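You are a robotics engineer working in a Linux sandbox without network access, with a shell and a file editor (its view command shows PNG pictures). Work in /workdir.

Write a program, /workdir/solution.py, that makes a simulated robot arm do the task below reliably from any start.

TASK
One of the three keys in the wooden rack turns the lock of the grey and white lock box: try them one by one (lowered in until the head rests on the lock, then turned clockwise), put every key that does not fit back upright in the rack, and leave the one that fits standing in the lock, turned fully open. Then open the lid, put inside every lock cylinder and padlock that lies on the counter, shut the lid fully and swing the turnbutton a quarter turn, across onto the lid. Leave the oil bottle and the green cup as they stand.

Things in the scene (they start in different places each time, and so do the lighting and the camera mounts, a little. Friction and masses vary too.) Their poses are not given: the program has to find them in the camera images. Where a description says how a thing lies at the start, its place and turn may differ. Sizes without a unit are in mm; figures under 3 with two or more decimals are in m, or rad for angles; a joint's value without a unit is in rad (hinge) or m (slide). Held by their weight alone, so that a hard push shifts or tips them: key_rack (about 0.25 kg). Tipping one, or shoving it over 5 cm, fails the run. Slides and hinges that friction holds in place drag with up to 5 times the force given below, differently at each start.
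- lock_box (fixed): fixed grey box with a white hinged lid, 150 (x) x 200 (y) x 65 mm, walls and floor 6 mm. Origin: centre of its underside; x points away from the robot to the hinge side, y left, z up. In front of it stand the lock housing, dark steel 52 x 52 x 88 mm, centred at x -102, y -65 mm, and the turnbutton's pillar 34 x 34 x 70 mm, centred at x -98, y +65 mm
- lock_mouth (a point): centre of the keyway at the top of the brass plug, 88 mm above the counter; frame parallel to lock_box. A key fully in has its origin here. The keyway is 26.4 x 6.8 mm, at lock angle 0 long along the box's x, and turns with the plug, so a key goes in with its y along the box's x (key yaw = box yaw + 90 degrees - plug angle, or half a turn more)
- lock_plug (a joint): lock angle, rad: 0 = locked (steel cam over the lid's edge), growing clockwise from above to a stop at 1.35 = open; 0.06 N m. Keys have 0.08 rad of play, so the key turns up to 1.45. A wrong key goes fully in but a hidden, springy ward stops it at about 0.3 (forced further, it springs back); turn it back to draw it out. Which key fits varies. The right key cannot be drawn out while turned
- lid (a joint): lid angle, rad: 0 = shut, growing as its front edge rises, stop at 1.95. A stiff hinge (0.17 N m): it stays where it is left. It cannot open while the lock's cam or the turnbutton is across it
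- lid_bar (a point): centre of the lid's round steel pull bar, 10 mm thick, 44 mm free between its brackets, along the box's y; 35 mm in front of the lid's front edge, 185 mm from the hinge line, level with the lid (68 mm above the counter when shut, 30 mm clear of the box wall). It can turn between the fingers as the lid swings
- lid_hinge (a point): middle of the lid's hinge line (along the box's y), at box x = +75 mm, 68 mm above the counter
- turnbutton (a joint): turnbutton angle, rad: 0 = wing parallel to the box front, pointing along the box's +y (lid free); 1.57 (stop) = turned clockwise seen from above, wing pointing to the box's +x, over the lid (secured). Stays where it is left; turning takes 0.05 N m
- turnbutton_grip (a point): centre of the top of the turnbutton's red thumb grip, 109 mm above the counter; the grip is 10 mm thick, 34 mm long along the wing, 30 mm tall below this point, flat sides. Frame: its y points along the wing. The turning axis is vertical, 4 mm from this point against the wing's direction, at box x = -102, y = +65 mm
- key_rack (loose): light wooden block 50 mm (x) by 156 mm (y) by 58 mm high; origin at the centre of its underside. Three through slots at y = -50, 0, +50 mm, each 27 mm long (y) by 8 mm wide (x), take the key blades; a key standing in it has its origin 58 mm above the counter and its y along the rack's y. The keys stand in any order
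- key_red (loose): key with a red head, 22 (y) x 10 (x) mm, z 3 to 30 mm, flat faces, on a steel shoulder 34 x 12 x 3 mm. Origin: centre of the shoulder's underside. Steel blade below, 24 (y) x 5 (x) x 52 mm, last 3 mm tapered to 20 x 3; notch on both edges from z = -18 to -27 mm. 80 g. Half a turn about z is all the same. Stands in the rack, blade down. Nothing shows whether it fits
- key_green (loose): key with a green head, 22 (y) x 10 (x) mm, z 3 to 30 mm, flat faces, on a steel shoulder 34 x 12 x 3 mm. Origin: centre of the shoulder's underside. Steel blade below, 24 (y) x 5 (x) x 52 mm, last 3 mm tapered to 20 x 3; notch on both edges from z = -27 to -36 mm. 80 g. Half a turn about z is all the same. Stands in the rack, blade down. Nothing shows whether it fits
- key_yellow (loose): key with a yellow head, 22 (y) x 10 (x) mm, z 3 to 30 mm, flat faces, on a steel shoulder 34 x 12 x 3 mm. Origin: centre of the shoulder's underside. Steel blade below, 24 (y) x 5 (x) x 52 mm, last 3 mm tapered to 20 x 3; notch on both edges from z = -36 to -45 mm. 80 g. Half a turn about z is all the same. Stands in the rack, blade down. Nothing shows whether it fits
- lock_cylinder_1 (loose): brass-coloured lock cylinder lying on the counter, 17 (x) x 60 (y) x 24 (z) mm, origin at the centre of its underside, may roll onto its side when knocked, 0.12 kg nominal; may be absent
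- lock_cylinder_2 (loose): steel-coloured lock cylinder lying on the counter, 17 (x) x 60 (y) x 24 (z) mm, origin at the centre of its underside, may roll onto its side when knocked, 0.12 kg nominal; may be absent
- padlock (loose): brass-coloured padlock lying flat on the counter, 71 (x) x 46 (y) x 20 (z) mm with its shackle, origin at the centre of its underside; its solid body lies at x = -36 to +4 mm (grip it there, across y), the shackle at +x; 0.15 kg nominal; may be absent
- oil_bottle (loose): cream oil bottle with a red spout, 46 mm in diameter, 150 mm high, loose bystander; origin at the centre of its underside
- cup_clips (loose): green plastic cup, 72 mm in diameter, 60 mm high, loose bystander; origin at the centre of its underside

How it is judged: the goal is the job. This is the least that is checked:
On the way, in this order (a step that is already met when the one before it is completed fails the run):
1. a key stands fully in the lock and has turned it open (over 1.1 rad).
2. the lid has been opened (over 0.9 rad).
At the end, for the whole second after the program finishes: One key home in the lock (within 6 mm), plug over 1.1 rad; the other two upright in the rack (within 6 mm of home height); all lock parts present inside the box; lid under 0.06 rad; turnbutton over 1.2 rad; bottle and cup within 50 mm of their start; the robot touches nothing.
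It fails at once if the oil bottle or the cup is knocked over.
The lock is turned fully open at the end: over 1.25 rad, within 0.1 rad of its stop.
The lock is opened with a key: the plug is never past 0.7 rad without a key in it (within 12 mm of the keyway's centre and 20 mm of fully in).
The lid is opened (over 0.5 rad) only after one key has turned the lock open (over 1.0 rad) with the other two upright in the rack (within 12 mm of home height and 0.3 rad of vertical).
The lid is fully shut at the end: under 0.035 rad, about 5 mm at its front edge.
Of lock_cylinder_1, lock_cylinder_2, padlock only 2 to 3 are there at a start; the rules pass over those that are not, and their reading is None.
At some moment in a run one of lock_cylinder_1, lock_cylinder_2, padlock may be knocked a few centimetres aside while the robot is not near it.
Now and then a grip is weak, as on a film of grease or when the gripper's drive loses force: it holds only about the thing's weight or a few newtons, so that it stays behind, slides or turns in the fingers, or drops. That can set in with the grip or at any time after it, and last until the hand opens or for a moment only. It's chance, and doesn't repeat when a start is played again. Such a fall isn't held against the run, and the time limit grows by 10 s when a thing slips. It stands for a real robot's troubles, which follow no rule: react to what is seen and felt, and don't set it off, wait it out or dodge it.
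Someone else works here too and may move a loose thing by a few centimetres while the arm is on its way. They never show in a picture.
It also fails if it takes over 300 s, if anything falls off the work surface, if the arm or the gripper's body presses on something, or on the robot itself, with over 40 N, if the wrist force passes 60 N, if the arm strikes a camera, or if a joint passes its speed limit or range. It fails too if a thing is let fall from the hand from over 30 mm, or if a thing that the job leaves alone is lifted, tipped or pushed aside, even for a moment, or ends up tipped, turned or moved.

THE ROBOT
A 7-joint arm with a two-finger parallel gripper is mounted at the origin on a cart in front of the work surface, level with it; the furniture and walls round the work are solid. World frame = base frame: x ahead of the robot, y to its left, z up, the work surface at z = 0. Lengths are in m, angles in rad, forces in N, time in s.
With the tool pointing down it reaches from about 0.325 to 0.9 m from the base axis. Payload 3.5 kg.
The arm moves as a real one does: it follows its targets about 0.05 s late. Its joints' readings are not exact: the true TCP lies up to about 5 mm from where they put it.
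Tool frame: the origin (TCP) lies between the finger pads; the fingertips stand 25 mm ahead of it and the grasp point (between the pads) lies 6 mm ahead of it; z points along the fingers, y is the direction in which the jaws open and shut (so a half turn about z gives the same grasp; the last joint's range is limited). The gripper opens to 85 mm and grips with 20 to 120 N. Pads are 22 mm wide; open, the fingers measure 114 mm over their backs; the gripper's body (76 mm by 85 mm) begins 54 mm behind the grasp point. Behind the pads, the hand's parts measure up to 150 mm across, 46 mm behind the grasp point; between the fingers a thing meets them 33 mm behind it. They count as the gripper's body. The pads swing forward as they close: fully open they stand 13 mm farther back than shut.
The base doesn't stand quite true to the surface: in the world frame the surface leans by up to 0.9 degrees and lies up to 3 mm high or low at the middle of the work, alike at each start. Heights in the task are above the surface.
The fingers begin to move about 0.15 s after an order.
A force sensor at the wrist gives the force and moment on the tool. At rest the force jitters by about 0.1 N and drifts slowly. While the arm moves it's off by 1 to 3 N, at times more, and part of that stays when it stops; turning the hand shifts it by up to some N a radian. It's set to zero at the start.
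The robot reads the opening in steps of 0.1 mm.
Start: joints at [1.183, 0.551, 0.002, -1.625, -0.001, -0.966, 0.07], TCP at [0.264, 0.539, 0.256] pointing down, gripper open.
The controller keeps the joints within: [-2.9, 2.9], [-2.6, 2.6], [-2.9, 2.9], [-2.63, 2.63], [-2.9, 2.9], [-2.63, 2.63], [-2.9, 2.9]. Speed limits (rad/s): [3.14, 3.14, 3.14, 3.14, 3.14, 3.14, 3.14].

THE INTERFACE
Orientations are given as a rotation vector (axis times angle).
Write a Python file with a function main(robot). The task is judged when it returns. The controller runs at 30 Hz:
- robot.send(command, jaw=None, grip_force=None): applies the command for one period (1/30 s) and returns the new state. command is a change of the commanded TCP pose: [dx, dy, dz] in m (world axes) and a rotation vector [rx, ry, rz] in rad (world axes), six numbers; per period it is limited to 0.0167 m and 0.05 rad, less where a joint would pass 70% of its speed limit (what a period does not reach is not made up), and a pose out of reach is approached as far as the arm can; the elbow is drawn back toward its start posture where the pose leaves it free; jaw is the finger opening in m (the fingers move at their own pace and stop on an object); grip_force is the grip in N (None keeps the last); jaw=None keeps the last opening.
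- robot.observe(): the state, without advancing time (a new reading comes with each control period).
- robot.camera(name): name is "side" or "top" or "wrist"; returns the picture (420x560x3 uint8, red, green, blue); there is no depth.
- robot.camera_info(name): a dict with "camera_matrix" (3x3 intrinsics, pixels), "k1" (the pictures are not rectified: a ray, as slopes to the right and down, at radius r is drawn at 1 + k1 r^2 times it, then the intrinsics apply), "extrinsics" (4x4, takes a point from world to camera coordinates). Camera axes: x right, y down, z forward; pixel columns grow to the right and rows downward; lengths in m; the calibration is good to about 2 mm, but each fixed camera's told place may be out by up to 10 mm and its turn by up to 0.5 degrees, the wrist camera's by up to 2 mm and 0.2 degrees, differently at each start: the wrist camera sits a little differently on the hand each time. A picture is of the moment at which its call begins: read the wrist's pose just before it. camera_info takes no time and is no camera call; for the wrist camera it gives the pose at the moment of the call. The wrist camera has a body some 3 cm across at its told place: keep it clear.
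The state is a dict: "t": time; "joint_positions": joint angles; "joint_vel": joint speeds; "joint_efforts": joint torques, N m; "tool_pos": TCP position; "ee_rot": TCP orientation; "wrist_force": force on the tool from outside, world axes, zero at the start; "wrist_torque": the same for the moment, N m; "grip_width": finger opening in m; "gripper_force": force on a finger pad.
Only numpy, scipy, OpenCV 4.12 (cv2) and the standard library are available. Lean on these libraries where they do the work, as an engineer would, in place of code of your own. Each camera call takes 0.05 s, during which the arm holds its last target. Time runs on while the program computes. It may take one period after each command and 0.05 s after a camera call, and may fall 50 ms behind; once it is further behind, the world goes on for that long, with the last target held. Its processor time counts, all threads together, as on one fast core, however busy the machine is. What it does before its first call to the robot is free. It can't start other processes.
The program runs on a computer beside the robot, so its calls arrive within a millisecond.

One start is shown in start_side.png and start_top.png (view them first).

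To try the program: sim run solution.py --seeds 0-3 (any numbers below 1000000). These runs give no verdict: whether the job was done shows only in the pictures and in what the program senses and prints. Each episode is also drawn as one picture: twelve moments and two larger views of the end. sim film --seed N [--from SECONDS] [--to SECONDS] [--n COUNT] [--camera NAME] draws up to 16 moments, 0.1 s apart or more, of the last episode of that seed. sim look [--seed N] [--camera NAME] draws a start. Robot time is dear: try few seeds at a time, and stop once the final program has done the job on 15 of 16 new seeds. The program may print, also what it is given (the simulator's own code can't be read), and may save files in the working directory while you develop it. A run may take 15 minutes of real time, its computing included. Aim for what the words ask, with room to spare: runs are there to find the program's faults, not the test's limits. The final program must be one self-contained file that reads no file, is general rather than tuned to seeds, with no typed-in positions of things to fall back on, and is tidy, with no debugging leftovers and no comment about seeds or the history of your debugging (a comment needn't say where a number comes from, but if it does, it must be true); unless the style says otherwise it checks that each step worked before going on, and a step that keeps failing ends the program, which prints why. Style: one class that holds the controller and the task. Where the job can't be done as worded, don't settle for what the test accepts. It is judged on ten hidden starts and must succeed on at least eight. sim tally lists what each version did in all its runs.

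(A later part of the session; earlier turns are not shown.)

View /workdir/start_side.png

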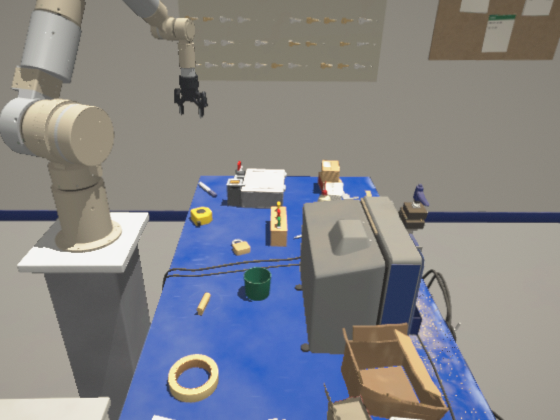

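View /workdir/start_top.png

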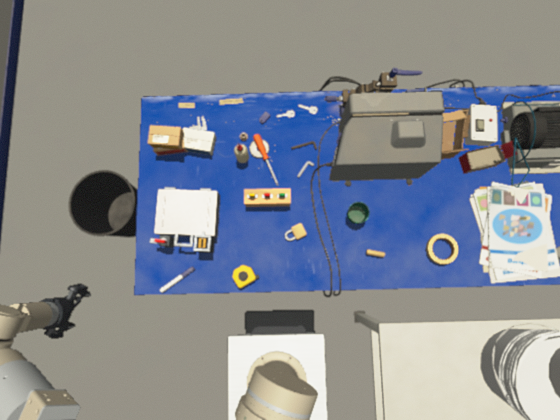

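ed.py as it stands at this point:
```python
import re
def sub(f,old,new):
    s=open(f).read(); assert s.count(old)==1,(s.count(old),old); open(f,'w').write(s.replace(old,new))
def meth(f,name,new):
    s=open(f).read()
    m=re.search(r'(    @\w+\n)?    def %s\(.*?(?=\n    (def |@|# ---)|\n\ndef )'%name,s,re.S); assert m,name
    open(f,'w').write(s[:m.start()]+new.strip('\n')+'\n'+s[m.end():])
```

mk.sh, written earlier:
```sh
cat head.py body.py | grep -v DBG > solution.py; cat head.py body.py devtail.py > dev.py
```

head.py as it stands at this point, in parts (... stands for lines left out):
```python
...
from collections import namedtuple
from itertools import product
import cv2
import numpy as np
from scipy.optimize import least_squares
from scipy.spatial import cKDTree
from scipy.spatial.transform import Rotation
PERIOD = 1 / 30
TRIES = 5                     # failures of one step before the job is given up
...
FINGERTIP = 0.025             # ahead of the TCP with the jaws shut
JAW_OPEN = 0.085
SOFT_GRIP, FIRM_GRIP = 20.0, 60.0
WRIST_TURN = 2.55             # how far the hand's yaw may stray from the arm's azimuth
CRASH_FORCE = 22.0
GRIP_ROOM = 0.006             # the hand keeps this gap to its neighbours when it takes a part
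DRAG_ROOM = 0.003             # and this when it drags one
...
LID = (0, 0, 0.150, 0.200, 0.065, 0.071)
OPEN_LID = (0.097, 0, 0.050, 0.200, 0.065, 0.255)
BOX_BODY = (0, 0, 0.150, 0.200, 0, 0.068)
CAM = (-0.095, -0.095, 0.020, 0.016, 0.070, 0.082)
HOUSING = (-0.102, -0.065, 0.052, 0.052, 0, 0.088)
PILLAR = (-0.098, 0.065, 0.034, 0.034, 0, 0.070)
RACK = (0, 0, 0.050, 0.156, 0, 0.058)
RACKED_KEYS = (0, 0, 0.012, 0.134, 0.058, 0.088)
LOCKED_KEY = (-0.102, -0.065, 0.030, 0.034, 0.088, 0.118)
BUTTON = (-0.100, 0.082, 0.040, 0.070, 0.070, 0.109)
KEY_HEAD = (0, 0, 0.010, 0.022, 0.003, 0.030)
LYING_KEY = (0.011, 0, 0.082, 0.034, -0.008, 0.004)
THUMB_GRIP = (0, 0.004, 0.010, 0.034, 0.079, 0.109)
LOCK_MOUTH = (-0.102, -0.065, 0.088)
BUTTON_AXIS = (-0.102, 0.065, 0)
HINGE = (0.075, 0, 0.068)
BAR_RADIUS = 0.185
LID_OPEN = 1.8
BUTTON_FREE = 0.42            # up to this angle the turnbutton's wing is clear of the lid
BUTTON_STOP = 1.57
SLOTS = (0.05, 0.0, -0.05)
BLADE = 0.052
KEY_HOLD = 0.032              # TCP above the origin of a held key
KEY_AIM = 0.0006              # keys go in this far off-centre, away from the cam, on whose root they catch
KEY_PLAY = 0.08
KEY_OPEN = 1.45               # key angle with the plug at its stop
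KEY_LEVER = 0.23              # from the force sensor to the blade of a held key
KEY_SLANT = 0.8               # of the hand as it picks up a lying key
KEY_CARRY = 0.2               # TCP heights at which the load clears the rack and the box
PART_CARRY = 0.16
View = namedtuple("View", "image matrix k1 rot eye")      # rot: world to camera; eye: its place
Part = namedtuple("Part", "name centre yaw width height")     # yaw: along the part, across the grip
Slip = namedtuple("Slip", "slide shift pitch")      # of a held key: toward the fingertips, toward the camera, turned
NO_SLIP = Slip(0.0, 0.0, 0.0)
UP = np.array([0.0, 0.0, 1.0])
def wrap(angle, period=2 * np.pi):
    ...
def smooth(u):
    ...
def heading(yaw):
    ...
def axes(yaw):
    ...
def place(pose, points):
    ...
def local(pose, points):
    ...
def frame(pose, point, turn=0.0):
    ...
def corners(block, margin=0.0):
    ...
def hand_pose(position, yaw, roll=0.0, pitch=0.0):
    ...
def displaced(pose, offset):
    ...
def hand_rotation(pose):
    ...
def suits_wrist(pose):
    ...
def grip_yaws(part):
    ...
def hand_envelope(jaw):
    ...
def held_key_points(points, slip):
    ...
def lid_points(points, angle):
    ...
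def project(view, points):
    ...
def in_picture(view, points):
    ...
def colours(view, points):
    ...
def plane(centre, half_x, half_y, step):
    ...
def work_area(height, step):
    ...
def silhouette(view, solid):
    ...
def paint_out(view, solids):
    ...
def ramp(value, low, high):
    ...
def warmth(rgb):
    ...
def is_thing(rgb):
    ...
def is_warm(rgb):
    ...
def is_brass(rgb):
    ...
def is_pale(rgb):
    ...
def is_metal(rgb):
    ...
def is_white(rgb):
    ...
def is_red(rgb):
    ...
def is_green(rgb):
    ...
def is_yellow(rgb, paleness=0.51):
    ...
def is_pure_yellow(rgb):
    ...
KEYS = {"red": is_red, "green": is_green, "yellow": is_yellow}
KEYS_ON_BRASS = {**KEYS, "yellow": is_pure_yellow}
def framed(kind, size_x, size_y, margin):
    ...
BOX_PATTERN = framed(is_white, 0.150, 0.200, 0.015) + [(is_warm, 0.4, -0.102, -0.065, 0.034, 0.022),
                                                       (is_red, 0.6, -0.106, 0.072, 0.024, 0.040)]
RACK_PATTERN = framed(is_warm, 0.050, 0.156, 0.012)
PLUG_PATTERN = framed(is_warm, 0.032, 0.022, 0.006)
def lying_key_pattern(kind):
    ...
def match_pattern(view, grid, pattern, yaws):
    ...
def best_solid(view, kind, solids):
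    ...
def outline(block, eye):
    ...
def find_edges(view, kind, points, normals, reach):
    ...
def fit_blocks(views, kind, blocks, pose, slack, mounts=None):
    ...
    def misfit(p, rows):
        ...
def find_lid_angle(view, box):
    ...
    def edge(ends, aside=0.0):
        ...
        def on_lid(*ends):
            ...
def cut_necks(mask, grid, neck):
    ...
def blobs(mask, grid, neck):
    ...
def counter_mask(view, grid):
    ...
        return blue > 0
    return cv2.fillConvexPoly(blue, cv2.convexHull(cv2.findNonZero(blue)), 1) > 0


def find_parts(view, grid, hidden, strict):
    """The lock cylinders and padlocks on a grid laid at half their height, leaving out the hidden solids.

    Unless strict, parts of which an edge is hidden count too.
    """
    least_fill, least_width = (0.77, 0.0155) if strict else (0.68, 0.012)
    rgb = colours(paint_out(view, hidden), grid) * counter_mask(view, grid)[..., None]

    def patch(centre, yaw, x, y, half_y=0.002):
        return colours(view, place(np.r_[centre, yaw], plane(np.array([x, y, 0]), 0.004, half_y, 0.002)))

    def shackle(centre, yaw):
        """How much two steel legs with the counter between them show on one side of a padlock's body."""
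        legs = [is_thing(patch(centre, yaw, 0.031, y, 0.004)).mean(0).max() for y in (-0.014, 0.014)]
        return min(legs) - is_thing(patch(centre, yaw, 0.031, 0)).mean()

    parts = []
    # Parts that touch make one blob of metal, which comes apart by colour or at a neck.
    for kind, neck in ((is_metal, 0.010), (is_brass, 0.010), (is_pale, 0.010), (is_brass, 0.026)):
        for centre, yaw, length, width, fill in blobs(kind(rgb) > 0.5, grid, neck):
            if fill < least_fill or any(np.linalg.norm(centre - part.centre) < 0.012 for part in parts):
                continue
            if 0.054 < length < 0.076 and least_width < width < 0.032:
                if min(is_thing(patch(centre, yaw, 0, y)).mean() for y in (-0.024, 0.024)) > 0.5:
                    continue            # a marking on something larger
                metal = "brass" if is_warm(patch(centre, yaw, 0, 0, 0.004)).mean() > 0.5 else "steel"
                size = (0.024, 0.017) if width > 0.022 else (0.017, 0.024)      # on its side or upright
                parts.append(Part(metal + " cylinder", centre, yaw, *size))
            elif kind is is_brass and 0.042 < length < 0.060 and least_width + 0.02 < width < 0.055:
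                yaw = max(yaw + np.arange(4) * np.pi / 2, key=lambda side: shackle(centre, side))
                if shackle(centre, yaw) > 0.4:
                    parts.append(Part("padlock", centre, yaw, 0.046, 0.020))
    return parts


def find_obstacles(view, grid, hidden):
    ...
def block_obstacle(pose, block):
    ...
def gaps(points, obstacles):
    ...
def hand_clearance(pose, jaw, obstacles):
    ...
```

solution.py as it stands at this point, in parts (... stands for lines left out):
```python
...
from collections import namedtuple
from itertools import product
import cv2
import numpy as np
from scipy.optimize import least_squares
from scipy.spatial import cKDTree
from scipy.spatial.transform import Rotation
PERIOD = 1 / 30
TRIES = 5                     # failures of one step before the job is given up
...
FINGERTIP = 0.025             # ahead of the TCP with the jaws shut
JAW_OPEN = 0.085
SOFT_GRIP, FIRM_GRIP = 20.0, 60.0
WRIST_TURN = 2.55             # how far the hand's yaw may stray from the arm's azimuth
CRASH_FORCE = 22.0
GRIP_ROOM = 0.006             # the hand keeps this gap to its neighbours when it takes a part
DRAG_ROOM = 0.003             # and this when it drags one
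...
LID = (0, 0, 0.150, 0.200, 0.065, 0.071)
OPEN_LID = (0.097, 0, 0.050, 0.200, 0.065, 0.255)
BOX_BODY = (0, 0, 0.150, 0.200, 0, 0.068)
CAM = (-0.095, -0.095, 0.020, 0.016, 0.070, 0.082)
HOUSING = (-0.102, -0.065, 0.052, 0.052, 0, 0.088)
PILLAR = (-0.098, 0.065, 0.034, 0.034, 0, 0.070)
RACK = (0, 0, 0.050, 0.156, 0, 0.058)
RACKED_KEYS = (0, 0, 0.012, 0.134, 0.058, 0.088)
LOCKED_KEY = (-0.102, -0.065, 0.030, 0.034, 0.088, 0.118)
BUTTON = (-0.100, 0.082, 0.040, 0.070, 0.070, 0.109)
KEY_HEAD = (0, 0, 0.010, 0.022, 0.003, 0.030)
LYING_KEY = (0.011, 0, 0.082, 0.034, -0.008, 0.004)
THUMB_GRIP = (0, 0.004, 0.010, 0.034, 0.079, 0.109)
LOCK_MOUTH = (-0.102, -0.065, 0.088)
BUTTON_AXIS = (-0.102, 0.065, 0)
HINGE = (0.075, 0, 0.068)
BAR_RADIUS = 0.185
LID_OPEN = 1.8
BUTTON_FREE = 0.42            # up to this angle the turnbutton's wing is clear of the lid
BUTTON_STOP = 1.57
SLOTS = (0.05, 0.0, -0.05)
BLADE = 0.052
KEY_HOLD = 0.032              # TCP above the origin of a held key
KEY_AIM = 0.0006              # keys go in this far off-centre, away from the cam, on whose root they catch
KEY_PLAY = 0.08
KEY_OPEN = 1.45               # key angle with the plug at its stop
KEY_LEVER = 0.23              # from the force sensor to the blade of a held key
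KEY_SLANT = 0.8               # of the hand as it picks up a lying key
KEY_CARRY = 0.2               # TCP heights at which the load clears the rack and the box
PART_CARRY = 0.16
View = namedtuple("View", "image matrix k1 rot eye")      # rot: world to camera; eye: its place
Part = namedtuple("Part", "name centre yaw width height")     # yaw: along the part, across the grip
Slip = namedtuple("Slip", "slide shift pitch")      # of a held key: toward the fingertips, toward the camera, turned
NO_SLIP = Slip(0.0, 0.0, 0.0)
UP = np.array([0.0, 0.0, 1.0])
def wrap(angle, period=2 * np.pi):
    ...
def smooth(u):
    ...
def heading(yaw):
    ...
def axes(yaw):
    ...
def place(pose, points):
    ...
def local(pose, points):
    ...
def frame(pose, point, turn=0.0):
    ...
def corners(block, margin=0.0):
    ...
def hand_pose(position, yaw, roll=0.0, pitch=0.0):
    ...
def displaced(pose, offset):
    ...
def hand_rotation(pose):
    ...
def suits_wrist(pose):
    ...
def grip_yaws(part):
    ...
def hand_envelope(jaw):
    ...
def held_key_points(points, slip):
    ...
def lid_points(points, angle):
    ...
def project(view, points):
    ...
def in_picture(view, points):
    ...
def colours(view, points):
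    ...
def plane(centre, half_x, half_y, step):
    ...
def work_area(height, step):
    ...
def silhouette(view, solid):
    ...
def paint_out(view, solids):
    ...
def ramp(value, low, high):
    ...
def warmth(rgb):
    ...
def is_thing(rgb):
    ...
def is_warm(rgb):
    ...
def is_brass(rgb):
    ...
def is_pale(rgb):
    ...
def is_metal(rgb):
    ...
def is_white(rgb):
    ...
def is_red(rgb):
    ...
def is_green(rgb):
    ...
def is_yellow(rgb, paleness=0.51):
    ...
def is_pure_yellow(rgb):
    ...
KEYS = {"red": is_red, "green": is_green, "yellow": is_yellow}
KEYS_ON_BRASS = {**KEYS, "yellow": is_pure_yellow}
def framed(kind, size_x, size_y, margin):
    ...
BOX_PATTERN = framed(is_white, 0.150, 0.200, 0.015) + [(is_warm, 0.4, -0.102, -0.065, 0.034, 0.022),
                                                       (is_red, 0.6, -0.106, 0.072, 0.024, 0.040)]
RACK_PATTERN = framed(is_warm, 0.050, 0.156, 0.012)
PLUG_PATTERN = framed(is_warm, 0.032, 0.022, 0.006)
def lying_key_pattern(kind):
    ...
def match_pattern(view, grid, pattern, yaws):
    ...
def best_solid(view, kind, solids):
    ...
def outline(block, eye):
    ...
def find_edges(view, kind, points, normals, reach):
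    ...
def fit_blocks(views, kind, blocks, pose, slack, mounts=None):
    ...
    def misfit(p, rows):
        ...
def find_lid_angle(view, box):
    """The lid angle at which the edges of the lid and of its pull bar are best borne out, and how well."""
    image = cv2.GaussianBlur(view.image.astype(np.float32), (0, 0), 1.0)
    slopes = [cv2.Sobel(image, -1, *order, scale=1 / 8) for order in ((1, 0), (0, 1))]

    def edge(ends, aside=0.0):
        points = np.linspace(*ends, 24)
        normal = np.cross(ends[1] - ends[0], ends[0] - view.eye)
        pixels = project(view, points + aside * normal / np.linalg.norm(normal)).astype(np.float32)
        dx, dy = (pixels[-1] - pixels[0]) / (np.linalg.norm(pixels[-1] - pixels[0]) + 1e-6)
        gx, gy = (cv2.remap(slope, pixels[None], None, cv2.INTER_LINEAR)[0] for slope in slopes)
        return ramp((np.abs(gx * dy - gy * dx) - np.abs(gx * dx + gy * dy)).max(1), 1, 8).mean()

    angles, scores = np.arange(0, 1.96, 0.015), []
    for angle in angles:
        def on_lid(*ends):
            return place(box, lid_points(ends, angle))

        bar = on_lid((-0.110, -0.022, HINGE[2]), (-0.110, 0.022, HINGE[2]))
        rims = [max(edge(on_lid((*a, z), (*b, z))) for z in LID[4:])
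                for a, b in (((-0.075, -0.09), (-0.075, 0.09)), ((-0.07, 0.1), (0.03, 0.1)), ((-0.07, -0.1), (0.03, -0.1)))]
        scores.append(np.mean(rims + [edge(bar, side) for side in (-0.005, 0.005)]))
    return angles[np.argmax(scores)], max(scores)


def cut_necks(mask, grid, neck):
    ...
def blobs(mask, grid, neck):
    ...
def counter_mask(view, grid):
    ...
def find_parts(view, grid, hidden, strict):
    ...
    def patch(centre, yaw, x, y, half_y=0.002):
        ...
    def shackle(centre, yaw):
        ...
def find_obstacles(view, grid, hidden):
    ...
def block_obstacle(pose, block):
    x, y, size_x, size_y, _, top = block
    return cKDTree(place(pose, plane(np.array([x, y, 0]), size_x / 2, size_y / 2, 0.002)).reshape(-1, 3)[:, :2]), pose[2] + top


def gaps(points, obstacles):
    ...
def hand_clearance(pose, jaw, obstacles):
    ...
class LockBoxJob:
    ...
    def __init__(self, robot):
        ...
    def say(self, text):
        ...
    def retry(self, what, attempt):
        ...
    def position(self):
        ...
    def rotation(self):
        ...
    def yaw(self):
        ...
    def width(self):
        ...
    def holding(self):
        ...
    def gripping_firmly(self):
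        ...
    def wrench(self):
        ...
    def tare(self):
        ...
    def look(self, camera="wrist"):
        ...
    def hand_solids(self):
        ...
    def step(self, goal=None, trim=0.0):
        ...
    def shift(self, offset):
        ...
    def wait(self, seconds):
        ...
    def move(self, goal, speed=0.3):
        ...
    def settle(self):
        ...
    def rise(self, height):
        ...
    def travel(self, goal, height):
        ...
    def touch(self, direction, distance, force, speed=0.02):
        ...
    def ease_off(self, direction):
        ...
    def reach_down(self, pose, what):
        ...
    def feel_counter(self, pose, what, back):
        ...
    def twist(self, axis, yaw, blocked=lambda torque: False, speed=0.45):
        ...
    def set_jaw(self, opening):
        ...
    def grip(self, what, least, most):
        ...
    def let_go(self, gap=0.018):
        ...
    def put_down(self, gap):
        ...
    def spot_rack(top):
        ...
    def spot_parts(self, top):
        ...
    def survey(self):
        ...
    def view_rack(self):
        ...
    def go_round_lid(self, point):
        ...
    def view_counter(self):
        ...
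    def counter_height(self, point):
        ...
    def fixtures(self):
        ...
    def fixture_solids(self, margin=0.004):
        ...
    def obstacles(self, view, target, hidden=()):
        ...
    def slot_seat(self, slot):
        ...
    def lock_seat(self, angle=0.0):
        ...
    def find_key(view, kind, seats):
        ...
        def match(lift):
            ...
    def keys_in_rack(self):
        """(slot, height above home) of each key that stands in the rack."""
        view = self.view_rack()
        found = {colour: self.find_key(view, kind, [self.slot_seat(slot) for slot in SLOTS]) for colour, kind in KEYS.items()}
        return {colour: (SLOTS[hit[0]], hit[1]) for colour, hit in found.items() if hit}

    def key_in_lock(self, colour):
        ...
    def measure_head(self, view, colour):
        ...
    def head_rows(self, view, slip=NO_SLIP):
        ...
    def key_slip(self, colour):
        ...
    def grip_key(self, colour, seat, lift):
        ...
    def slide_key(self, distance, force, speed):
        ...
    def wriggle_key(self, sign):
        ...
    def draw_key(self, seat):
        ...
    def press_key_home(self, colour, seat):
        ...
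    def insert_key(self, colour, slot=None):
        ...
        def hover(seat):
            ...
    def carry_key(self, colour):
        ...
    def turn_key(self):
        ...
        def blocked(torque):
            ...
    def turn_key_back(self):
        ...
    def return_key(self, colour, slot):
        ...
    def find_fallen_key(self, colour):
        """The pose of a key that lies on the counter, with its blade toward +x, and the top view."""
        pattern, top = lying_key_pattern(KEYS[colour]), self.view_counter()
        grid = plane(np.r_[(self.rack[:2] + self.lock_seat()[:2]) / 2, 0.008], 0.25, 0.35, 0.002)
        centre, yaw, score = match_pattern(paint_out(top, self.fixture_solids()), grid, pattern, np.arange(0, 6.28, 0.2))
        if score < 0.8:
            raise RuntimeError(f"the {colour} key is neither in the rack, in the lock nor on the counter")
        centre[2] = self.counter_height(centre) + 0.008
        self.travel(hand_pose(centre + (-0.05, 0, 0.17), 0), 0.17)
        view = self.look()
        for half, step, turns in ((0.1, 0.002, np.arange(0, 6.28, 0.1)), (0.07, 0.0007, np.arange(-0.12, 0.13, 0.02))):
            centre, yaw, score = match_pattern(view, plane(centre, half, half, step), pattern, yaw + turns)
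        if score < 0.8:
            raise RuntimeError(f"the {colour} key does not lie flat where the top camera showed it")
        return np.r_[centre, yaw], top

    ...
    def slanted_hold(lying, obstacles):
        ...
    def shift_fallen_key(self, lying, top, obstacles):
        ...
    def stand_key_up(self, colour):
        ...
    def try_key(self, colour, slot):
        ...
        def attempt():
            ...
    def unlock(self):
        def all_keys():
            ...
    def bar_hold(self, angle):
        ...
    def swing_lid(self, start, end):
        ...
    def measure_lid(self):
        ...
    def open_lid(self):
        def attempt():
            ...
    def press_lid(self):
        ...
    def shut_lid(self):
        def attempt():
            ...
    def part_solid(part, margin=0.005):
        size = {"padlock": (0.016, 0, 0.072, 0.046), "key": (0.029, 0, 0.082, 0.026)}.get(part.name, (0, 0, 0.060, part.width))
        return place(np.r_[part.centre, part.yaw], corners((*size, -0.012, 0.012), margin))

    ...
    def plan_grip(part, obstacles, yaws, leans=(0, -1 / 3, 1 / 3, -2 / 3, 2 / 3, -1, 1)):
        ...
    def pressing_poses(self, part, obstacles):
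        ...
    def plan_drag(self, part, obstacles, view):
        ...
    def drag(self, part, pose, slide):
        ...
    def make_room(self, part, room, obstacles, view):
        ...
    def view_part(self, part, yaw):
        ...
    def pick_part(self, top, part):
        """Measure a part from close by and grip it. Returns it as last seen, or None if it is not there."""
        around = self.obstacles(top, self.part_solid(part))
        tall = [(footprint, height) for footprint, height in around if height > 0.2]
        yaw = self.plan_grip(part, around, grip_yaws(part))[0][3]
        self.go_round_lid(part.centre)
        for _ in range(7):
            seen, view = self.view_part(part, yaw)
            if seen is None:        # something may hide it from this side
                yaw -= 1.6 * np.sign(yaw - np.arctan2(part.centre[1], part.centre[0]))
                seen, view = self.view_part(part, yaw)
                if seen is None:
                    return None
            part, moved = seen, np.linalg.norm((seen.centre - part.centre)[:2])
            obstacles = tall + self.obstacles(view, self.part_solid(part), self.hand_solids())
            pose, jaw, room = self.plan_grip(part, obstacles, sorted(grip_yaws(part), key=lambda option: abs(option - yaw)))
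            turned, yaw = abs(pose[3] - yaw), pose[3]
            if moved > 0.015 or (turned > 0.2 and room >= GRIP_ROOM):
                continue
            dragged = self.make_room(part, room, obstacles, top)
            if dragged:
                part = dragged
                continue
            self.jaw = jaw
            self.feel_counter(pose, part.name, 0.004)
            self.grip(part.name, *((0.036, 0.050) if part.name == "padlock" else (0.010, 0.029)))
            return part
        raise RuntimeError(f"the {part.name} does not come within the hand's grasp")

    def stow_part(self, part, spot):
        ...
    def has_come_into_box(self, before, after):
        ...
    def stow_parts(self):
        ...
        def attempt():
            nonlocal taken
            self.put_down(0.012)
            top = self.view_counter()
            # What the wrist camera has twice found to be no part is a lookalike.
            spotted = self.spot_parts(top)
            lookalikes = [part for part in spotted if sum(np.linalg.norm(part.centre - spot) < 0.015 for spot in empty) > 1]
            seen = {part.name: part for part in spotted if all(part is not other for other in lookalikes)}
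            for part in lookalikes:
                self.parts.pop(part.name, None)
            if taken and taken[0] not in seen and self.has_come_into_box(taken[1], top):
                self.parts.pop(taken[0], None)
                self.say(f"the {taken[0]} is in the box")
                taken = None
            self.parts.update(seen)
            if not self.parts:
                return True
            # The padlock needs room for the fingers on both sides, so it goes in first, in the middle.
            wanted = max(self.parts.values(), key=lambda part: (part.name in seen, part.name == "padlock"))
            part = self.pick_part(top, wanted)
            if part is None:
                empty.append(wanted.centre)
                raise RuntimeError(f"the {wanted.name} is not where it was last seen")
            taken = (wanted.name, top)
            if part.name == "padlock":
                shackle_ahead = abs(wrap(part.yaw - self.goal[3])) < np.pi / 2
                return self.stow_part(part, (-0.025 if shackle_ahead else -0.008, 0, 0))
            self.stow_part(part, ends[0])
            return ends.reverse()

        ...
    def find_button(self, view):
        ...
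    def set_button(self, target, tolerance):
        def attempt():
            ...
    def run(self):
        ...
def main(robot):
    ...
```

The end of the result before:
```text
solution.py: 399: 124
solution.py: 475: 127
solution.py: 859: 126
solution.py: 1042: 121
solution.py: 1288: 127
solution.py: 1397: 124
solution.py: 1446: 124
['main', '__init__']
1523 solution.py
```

```bash
cd /workdir && cat > p.py <<'EOF'
from ed import *
sub('head.py','''        rims = [max(edge(on_lid((*a, z), (*b, z))) for z in LID[4:])
                for a, b in (((-0.075, -0.09), (-0.075, 0.09)), ((-0.07, 0.1), (0.03, 0.1)), ((-0.07, -0.1), (0.03, -0.1)))]
''','''        rims = [max(edge(on_lid((*a, z), (*b, z))) for z in LID[4:]) for a, b in sides]
''')
sub('head.py','''    angles, scores = np.arange(0, 1.96, 0.015), []
''','''    sides = (((-0.075, -0.09), (-0.075, 0.09)), ((-0.07, 0.1), (0.03, 0.1)), ((-0.07, -0.1), (0.03, -0.1)))
    angles, scores = np.arange(0, 1.96, 0.015), []
''')
sub('head.py','''    return cKDTree(place(pose, plane(np.array([x, y, 0]), size_x / 2, size_y / 2, 0.002)).reshape(-1, 3)[:, :2]), pose[2] + top
''','''    footprint = place(pose, plane(np.array([x, y, 0]), size_x / 2, size_y / 2, 0.002))
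    return cKDTree(footprint.reshape(-1, 3)[:, :2]), pose[2] + top
''')
sub('body.py','''        view = self.view_rack()
        found = {colour: self.find_key(view, kind, [self.slot_seat(slot) for slot in SLOTS]) for colour, kind in KEYS.items()}
''','''        view = self.view_rack()
        seats = [self.slot_seat(slot) for slot in SLOTS]
        found = {colour: self.find_key(view, kind, seats) for colour, kind in KEYS.items()}
''')
sub('body.py','''        centre, yaw, score = match_pattern(paint_out(top, self.fixture_solids()), grid, pattern, np.arange(0, 6.28, 0.2))
''','''        bare = paint_out(top, self.fixture_solids())
        centre, yaw, score = match_pattern(bare, grid, pattern, np.arange(0, 6.28, 0.2))
''')
sub('body.py','''        size = {"padlock": (0.016, 0, 0.072, 0.046), "key": (0.029, 0, 0.082, 0.026)}.get(part.name, (0, 0, 0.060, part.width))
''','''        sizes = {"padlock": (0.016, 0, 0.072, 0.046), "key": (0.029, 0, 0.082, 0.026)}
        size = sizes.get(part.name, (0, 0, 0.060, part.width))
''')
sub('body.py','''            pose, jaw, room = self.plan_grip(part, obstacles, sorted(grip_yaws(part), key=lambda option: abs(option - yaw)))
''','''            yaws = sorted(grip_yaws(part), key=lambda option: abs(option - yaw))
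            pose, jaw, room = self.plan_grip(part, obstacles, yaws)
''')
sub('body.py','''            lookalikes = [part for part in spotted if sum(np.linalg.norm(part.centre - spot) < 0.015 for spot in empty) > 1]
''','''            lookalikes = [part for part in spotted
                          if sum(np.linalg.norm(part.centre - spot) < 0.015 for spot in empty) > 1]
''')
EOF
python3 p.py && sh mk.sh && awk 'length>120{print FILENAME": "FNR": "length}' solution.py; cat h6.py; cat dev.py h6.py > e6.py; sim run e6.py --seeds 6 | grep -v 'DBG find.* 0.0 0.[0678]\|DBG Part\|DBG change\|DBG z\|DBG button'
```

```text
def carry_key(self,colour):
    if not hasattr(self,'dropped'):
        self.dropped=1; rng=np.random.default_rng(int(self.box[0]*1e3))
        self.rise(.2); p=place(self.box,(-0.102,-0.16,0)); y=rng.uniform(-1.5,2.5); pt=rng.choice([-.35,.35])
        self.move(hand_pose(np.r_[p[:2],.2],y,pt,0)); self.move(hand_pose(np.r_[p[:2],.13],y,pt,0));self.tare(); self.touch(-UP,.03,4,.03); self.set_jaw(.04); self.wait(.5); self.rise(.2); self.move(hand_pose(np.r_[p[:2],.2],y)); self.set_jaw(0)
    LockBoxJob.carry_key(self,colour)
def run(self):
    try: self.survey(); self.unlock()
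    except TimeoutError as e: print(e)
Dev.run=run; Dev.carry_key=carry_key
seed 6: ran (165.57 s, 2.42 s of it while the program computed)
  peaks (forces smoothed over 0.04 s; joint_speed as a share of its limit): {'wrist_N': 25.46, 'joint_speed': 0.5}; upsets: ['lock_cylinder_1 knocked at 21.8 s']
  printed:
    [  8.6 s] the box stands at x 0.540, y 0.234, turned -0.05 rad; on the counter: steel cylinder, brass cylinder, padlock
    [ 18.1 s] DBG marks [-0.7402 -2.4689]
    [ 27.3 s] try the green key: the key slipped out of the fingers
    [ 34.9 s] DBG rack from top [-0.0019  0.0027 -0.      0.0026]
    [ 34.9 s] DBG lying [0.43   0.0889 0.008 ] 4.2 1.42
    [ 37.3 s] DBG lying [0.432  0.0876 0.008 ] 4.26 1.46
    [ 37.3 s] DBG drag [ 0.4453  0.0958  0.033  -0.9682  0.     -0.4   ] [-0.0066 -0.1098  0.    ]
    [ 37.3 s] dragging the key 110 mm into the clear
    DBG find is_yellow 2 0.0 0.41
    [ 56.0 s] DBG rack from top [ 0.0043  0.0027 -0.      0.0037]
    [ 56.0 s] DBG lying [ 0.422 -0.023  0.008] 4.2 1.45
    [ 58.9 s] DBG lying [ 0.424  -0.0223  0.0082] 4.28 1.45
    [ 58.9 s] DBG shift to [ 0.424  -0.0223  0.0082  2.08  ]
    [ 64.4 s] DBG short -0.0040
    [ 77.9 s] DBG short -0.0067
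    [ 79.1 s] the pads press the key's head with only 29 N
    [ 87.3 s] DBG askew -0.0011
    [ 91.5 s] DBG stood 0.0127
    [100.0 s] DBG marks [2.5086 2.7791]
    [100.5 s] DBG insert left -0.0002 off [-0.0001  0.0005]
    [101.5 s] DBG turn True 0.30 drag 0.13
    [101.5 s] the green key does not fit
    [113.4 s] DBG insert left 0.0001 off [-0. -0.]
    [120.4 s] DBG marks [-1.1571 -3.2479]
    [129.4 s] DBG insert left 0.0023 off [-0.0007 -0.    ]
    [130.4 s] DBG turn True 0.31 drag 0.12
    [130.4 s] the red key does not fit
    [141.7 s] DBG insert left 0.0024 off [-0. -0.]
    [149.2 s] DBG marks [-1.1406 -3.1137]
    [158.3 s] DBG insert left 0.0020 off [-0.0009 -0.    ]
    [162.2 s] DBG turn True 1.46 drag 0.11
    [162.3 s] the yellow key fits
    d/run_5404.pkl
seed 6 drawn, picture: /workdir/pics/film_52_6.png
1 run
```

```bash
cd /workdir && sim run solution.py --seeds 100-103
```

```text
seed 100: ran (118.38 s, 0.77 s of it while the program computed)
  peaks (forces smoothed over 0.04 s; joint_speed as a share of its limit): {'wrist_N': 20.18, 'joint_speed': 0.5}; upsets: ['padlock knocked at 8.7 s']
  printed:
    [  8.4 s] the box stands at x 0.560, y 0.296, turned -0.19 rad; on the counter: steel cylinder, padlock
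    [ 31.6 s] the green key fits
    [ 48.7 s] the lid is open
    [ 69.4 s] the padlock is in the box
    [ 89.7 s] the steel cylinder is in the box
    [106.1 s] the lid is shut
    [117.0 s] the turnbutton is across the lid: the job is done
seed 101: ran (170.71 s, 0.86 s of it while the program computed)
  peaks (forces smoothed over 0.04 s; joint_speed as a share of its limit): {'wrist_N': 28.36, 'joint_speed': 0.5}; upsets: ['lock_cylinder_1 knocked at 32.5 s']
  printed:
    [  8.6 s] the box stands at x 0.557, y 0.244, turned 0.04 rad; on the counter: steel cylinder, brass cylinder
    [ 27.8 s] the red key does not fit
    [ 56.6 s] the green key does not fit
    [ 88.1 s] the yellow key fits
    [104.9 s] the lid is open
    [123.6 s] the steel cylinder is in the box
    [142.3 s] the brass cylinder is in the box
    [158.7 s] the lid is shut
    [169.4 s] the turnbutton is across the lid: the job is done
seed 102: ran (161.61 s, 1.41 s of it while the program computed)
  peaks (forces smoothed over 0.04 s; joint_speed as a share of its limit): {'wrist_N': 21.58, 'joint_speed': 0.49}; upsets: ['padlock knocked at 11.6 s', 'lock_cylinder_2 was moved 26 mm at 109.5 s']
  printed:
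    [  8.6 s] the box stands at x 0.556, y 0.288, turned -0.08 rad; on the counter: steel cylinder, padlock
    [ 27.8 s] the red key does not fit
    [ 56.7 s] the green key does not fit
    [ 88.8 s] the yellow key fits
    [105.6 s] the lid is open
    [126.7 s] the steel cylinder is in the box
    [131.3 s] stow the lock parts: the padlock is not where it was last seen
    [138.6 s] stow the lock parts: the padlock is not where it was last seen
    [145.8 s] stow the lock parts: the padlock is not where it was last seen
    [153.0 s] stow the lock parts: the padlock is not where it was last seen
    [160.3 s] stow the lock parts: the padlock is not where it was last seen
    [160.3 s] stopped: could not stow the lock parts: the padlock is not where it was last seen
seed 103: ran (132.61 s, 0.99 s of it while the program computed)
  peaks (forces smoothed over 0.04 s; joint_speed as a share of its limit): {'wrist_N': 19.66, 'joint_speed': 0.5}; upsets: ['lock_cylinder_2 knocked at 30.7 s', 'lock_cylinder_1 was moved 18 mm at 50.3 s']
  printed:
    [  8.6 s] the box stands at x 0.554, y 0.237, turned 0.14 rad; on the counter: steel cylinder, brass cylinder, padlock
    [ 29.8 s] the red key fits
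    [ 46.6 s] the lid is open
    [ 57.1 s] the pads press the padlock with only 24 N
    [ 67.8 s] the padlock is in the box
    [ 83.9 s] the steel cylinder is in the box
    [103.3 s] the brass cylinder is in the box
    [119.9 s] the lid is shut
    [131.3 s] the turnbutton is across the lid: the job is done
seed 100 drawn, picture: /workdir/pics/film_56_100.png
seed 101 drawn, picture: /workdir/pics/film_56_101.png
seed 102 drawn, picture: /workdir/pics/film_56_102.png
seed 103 drawn, picture: /workdir/pics/film_56_103.png
4 run
```

View /workdir/pics/film_56_102.png

```bash
cd /workdir && sim film --seed 102 --from 129 --to 132 --n 4 --camera wrist; cat devtail.py show.py t5.py
```

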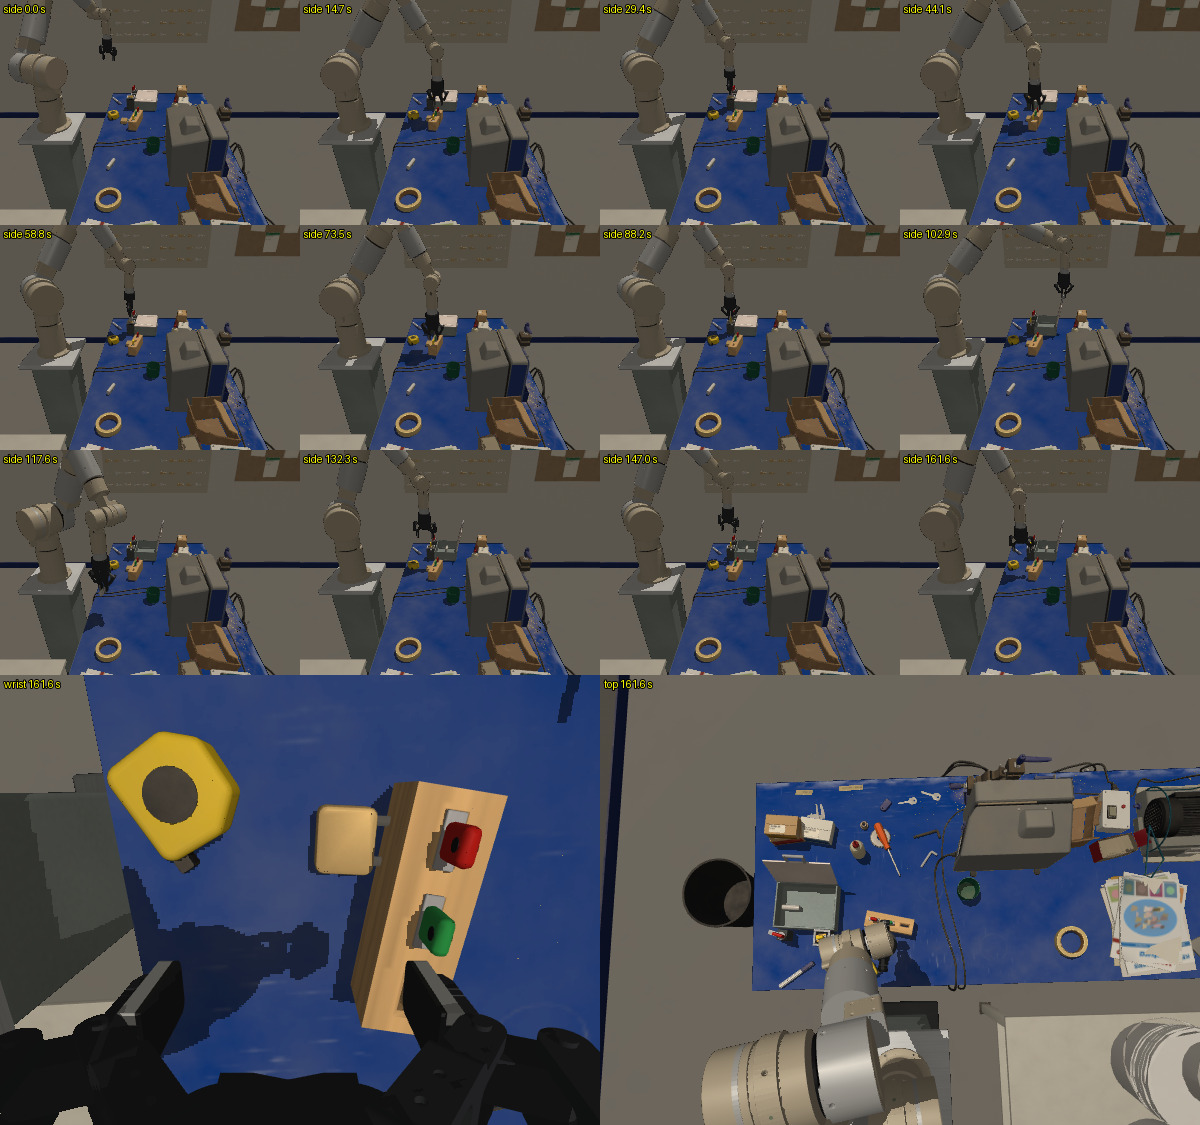

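```text
picture: /workdir/pics/part_3_102.png

import pickle, os, traceback
np.set_printoptions(precision=4,suppress=True,linewidth=200)
class Dev(LockBoxJob):
    def __init__(s,r):
        s.log=[];s.shots=[];super().__init__(r)
    def step(s,*a,**k):
        super().step(*a,**k); s.log.append(dict(s.state,goal=s.goal,jaw=s.jaw))
    def look(s,camera='wrist'):
        v=super().look(camera); s.shots.append((s.state['t'],camera,traceback.extract_stack(limit=2)[0].name,tuple(v),dict(s.state),None if s.box is None else s.box.copy(),None if s.rack is None else s.rack.copy())); return v
def main(robot):
    j=Dev(robot)
    try: j.run()
    finally:
        n='d/run_%04d.pkl'%int(j.box[0]*1e4 if j.box is not None else 0); print(n)
        pickle.dump((j.log,j.shots),open(n,'wb'))
import sys,pickle,cv2,numpy as np
L,S=pickle.load(open(f'd/run_{sys.argv[1]}.pkl','rb'))
t0,t1=float(sys.argv[2]),float(sys.argv[3]); n=int(sys.argv[4]) if len(sys.argv)>4 else 9
S=[s for s in S if t0<=s[0]<=t1]
if len(S)>n: S=[S[int(i)] for i in np.linspace(0,len(S)-1,n)]
ims=[]
for s in S:
    im=s[3][0][...,::-1].copy(); cv2.putText(im,'%.1f %s'%(s[0],s[2]),(5,20),0,.6,(0,255,255),2); ims.append(im)
while len(ims)%3: ims.append(ims[0]*0)
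cv2.imwrite('m.png',np.vstack([np.hstack(ims[i:i+3]) for i in range(0,len(ims),3)]))
exec(open('solution.py').read())
import pickle,glob
np.set_printoptions(precision=3,suppress=True,linewidth=200)
for f in sorted(glob.glob('d/top_*.pkl')):
    i=pickle.load(open(f,'rb'))['top']; E=i[1]['extrinsics']; v=View(i[0],i[1]['camera_matrix'],i[1]['k1'],E[:3,:3],-E[:3,:3].T@E[:3,3])
    j=LockBoxJob.__new__(LockBoxJob); j.rack=j.spot_rack(v); c,y,s=match_pattern(v, work_area(LID[5], 0.005), BOX_PATTERN, np.arange(-0.7, 0.71, 0.07)); j.box=np.r_[c[:2],0,y]; j.lid=0
    print(round(s,2),[(p.name,p.centre[:2]) for p in find_parts(v,work_area(.012,.002),j.fixture_solids(),.77)])
```

```bash
cd /workdir && cat > p.py <<'EOF'
from ed import *
sub('head.py','''    Unless strict, parts of which an edge is hidden count too.
    """''','''    Unless strict, parts of which an edge or the shackle is hidden count too.
    """''')
sub('head.py','''        legs = [is_thing(patch(centre, yaw, 0.031, y, 0.004)).mean(0).max() for y in (-0.014, 0.014)]
        return min(legs) - is_thing(patch(centre, yaw, 0.031, 0)).mean()
''','''        legs = [is_thing(patch(centre, yaw, 0.031, y, 0.004)).mean(0).max() for y in (-0.014, 0.014)]
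        return min(legs) - is_thing(patch(centre, yaw, 0.031, 0)).mean()

    def covered(centre, yaw):
        """How much of the ground on one side of a padlock's body is taken up or hidden by other things."""
        return is_thing(patch(centre, yaw, 0.040, 0, 0.016)).mean()
''')
sub('head.py','''                yaw = max(yaw + np.arange(4) * np.pi / 2, key=lambda side: shackle(centre, side))
                if shackle(centre, yaw) > 0.4:
                    parts.append(Part("padlock", centre, yaw, 0.046, 0.020))
''','''                side = max(yaw + np.arange(4) * np.pi / 2, key=lambda side: shackle(centre, side))
                if shackle(centre, side) < 0.4:
                    side = max(yaw + np.pi / 2, yaw - np.pi / 2, key=lambda side: covered(centre, side))
                    if strict or covered(centre, side) < 0.3:
                        continue
                parts.append(Part("padlock", centre, side, 0.046, 0.020))
''')
sub('body.py','''            if seen is None:        # something may hide it from this side
                yaw -= 1.6 * np.sign(yaw - np.arctan2(part.centre[1], part.centre[0]))
''','''            if seen is None:        # something may hide it from this side
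                others = np.arctan2(part.centre[1], part.centre[0]) + np.arange(-2.4, 2.5, 0.4)
                others = sorted(others[np.abs(others - yaw) > 1.0], key=lambda other: abs(other - yaw))
                yaw = max(others, key=lambda other: gaps(part.centre + 0.04 * heading(other)[None], fixed)[0])
''')
sub('body.py','''        yaw = self.plan_grip(part, around, grip_yaws(part))[0][3]
''','''        fixed = [block_obstacle(pose, block) for pose, block in self.fixtures()]
        yaw = self.plan_grip(part, around, grip_yaws(part))[0][3]
''')
EOF
python3 p.py && sh mk.sh && cat > h9.py <<'EOF'
def run(self):
    try:
        self.survey(); self.view_rack(); self.wait(8); self.open_lid if 0 else 0
        top=self.view_counter(); print(self.spot_parts(top)); p=self.parts['padlock']
        for y in (-2.2,-1.2,-0.3,0.6,1.5,2.4): print(y,self.view_part(p,y)[0])
        print(self.pick_part(top,p)); self.let_go()
    except (TimeoutError,RuntimeError) as e: print(e)
Dev.run=run
EOF
cat dev.py h9.py > e9.py; sim run e9.py --seeds 102
```

```text
seed 102: ran (51.57 s, 0.5 s of it while the program computed)
  peaks (forces smoothed over 0.04 s; joint_speed as a share of its limit): {'wrist_N': 24.92, 'joint_speed': 0.45}; upsets: ['padlock knocked at 11.6 s']
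  printed:
    [  8.6 s] DBG button 0.22 0.82
    [  8.6 s] the box stands at x 0.556, y 0.288, turned -0.08 rad; on the counter: steel cylinder, padlock
    [  8.6 s] DBG z -0.0063 offset [-0.0001  0.001 ] share 0.54 top [-0.0175 -0.0118 -0.0063]
    [ 22.9 s] DBG rack from top [-0.0035 -0.0062  0.     -0.0017]
    [Part(name='steel cylinder', centre=array([ 0.3924, -0.3705,  0.012 ]), yaw=np.float64(1.222025321618216), width=0.024, height=0.017)]
    -2.2 Part(name='padlock', centre=array([0.4487, 0.0661, 0.0091]), yaw=np.float64(-0.11065721451334265), width=0.046, height=0.02)
    -1.2 Part(name='padlock', centre=array([0.4497, 0.0658, 0.0091]), yaw=np.float64(-0.11065721451334265), width=0.046, height=0.02)
    -0.3 Part(name='padlock', centre=array([0.4499, 0.0665, 0.0091]), yaw=np.float64(-0.11065722283572099), width=0.046, height=0.02)
    0.6 Part(name='padlock', centre=array([0.4497, 0.0668, 0.0091]), yaw=np.float64(-0.11065722283572099), width=0.046, height=0.02)
    1.5 Part(name='padlock', centre=array([0.4501, 0.0663, 0.0091]), yaw=np.float64(-0.10673565987393041), width=0.046, height=0.02)
    2.4 Part(name='padlock', centre=array([0.4493, 0.0666, 0.0091]), yaw=np.float64(-0.1048769398806233), width=0.046, height=0.02)
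    [ 37.4 s] DBG Part(name='padlock', centre=array([0.4494, 0.0671, 0.0091]), yaw=np.float64(-0.09966865399340419), width=0.046, height=0.02)
    [ 37.4 s] DBG plan [ 0.4494  0.0671  0.0241 -0.0997  0.      0.    ] 0.0020
    [ 38.2 s] DBG Part(name='padlock', centre=array([0.4476, 0.0669, 0.0087]), yaw=np.float64(-0.11065722283572099), width=0.046, height=0.02)
    [ 38.2 s] DBG plan [ 0.4476  0.0669  0.0237 -0.1107  0.      0.    ] 0.0042
    [ 38.2 s] DBG drag [ 0.4427  0.0676  0.0412 -0.1517  0.      0.2   ] [-0.0088  0.0048  0.    ]
    [ 38.2 s] dragging the padlock 10 mm into the clear
    [ 44.9 s] DBG Part(name='padlock', centre=array([0.4436, 0.0697, 0.0086]), yaw=np.float64(-0.1243550004878402), width=0.046, height=0.02)
    [ 44.9 s] DBG plan [ 0.4436  0.0697  0.0236 -0.1244  0.      0.    ] 0.0090
    [ 48.8 s] DBG short -0.0049
    Part(name='padlock', centre=array([0.4436, 0.0697, 0.0086]), yaw=np.float64(-0.1243550004878402), width=0.046, height=0.02)
    d/run_5556.pkl
seed 102 drawn, picture: /workdir/pics/film_57_102.png
1 run
```

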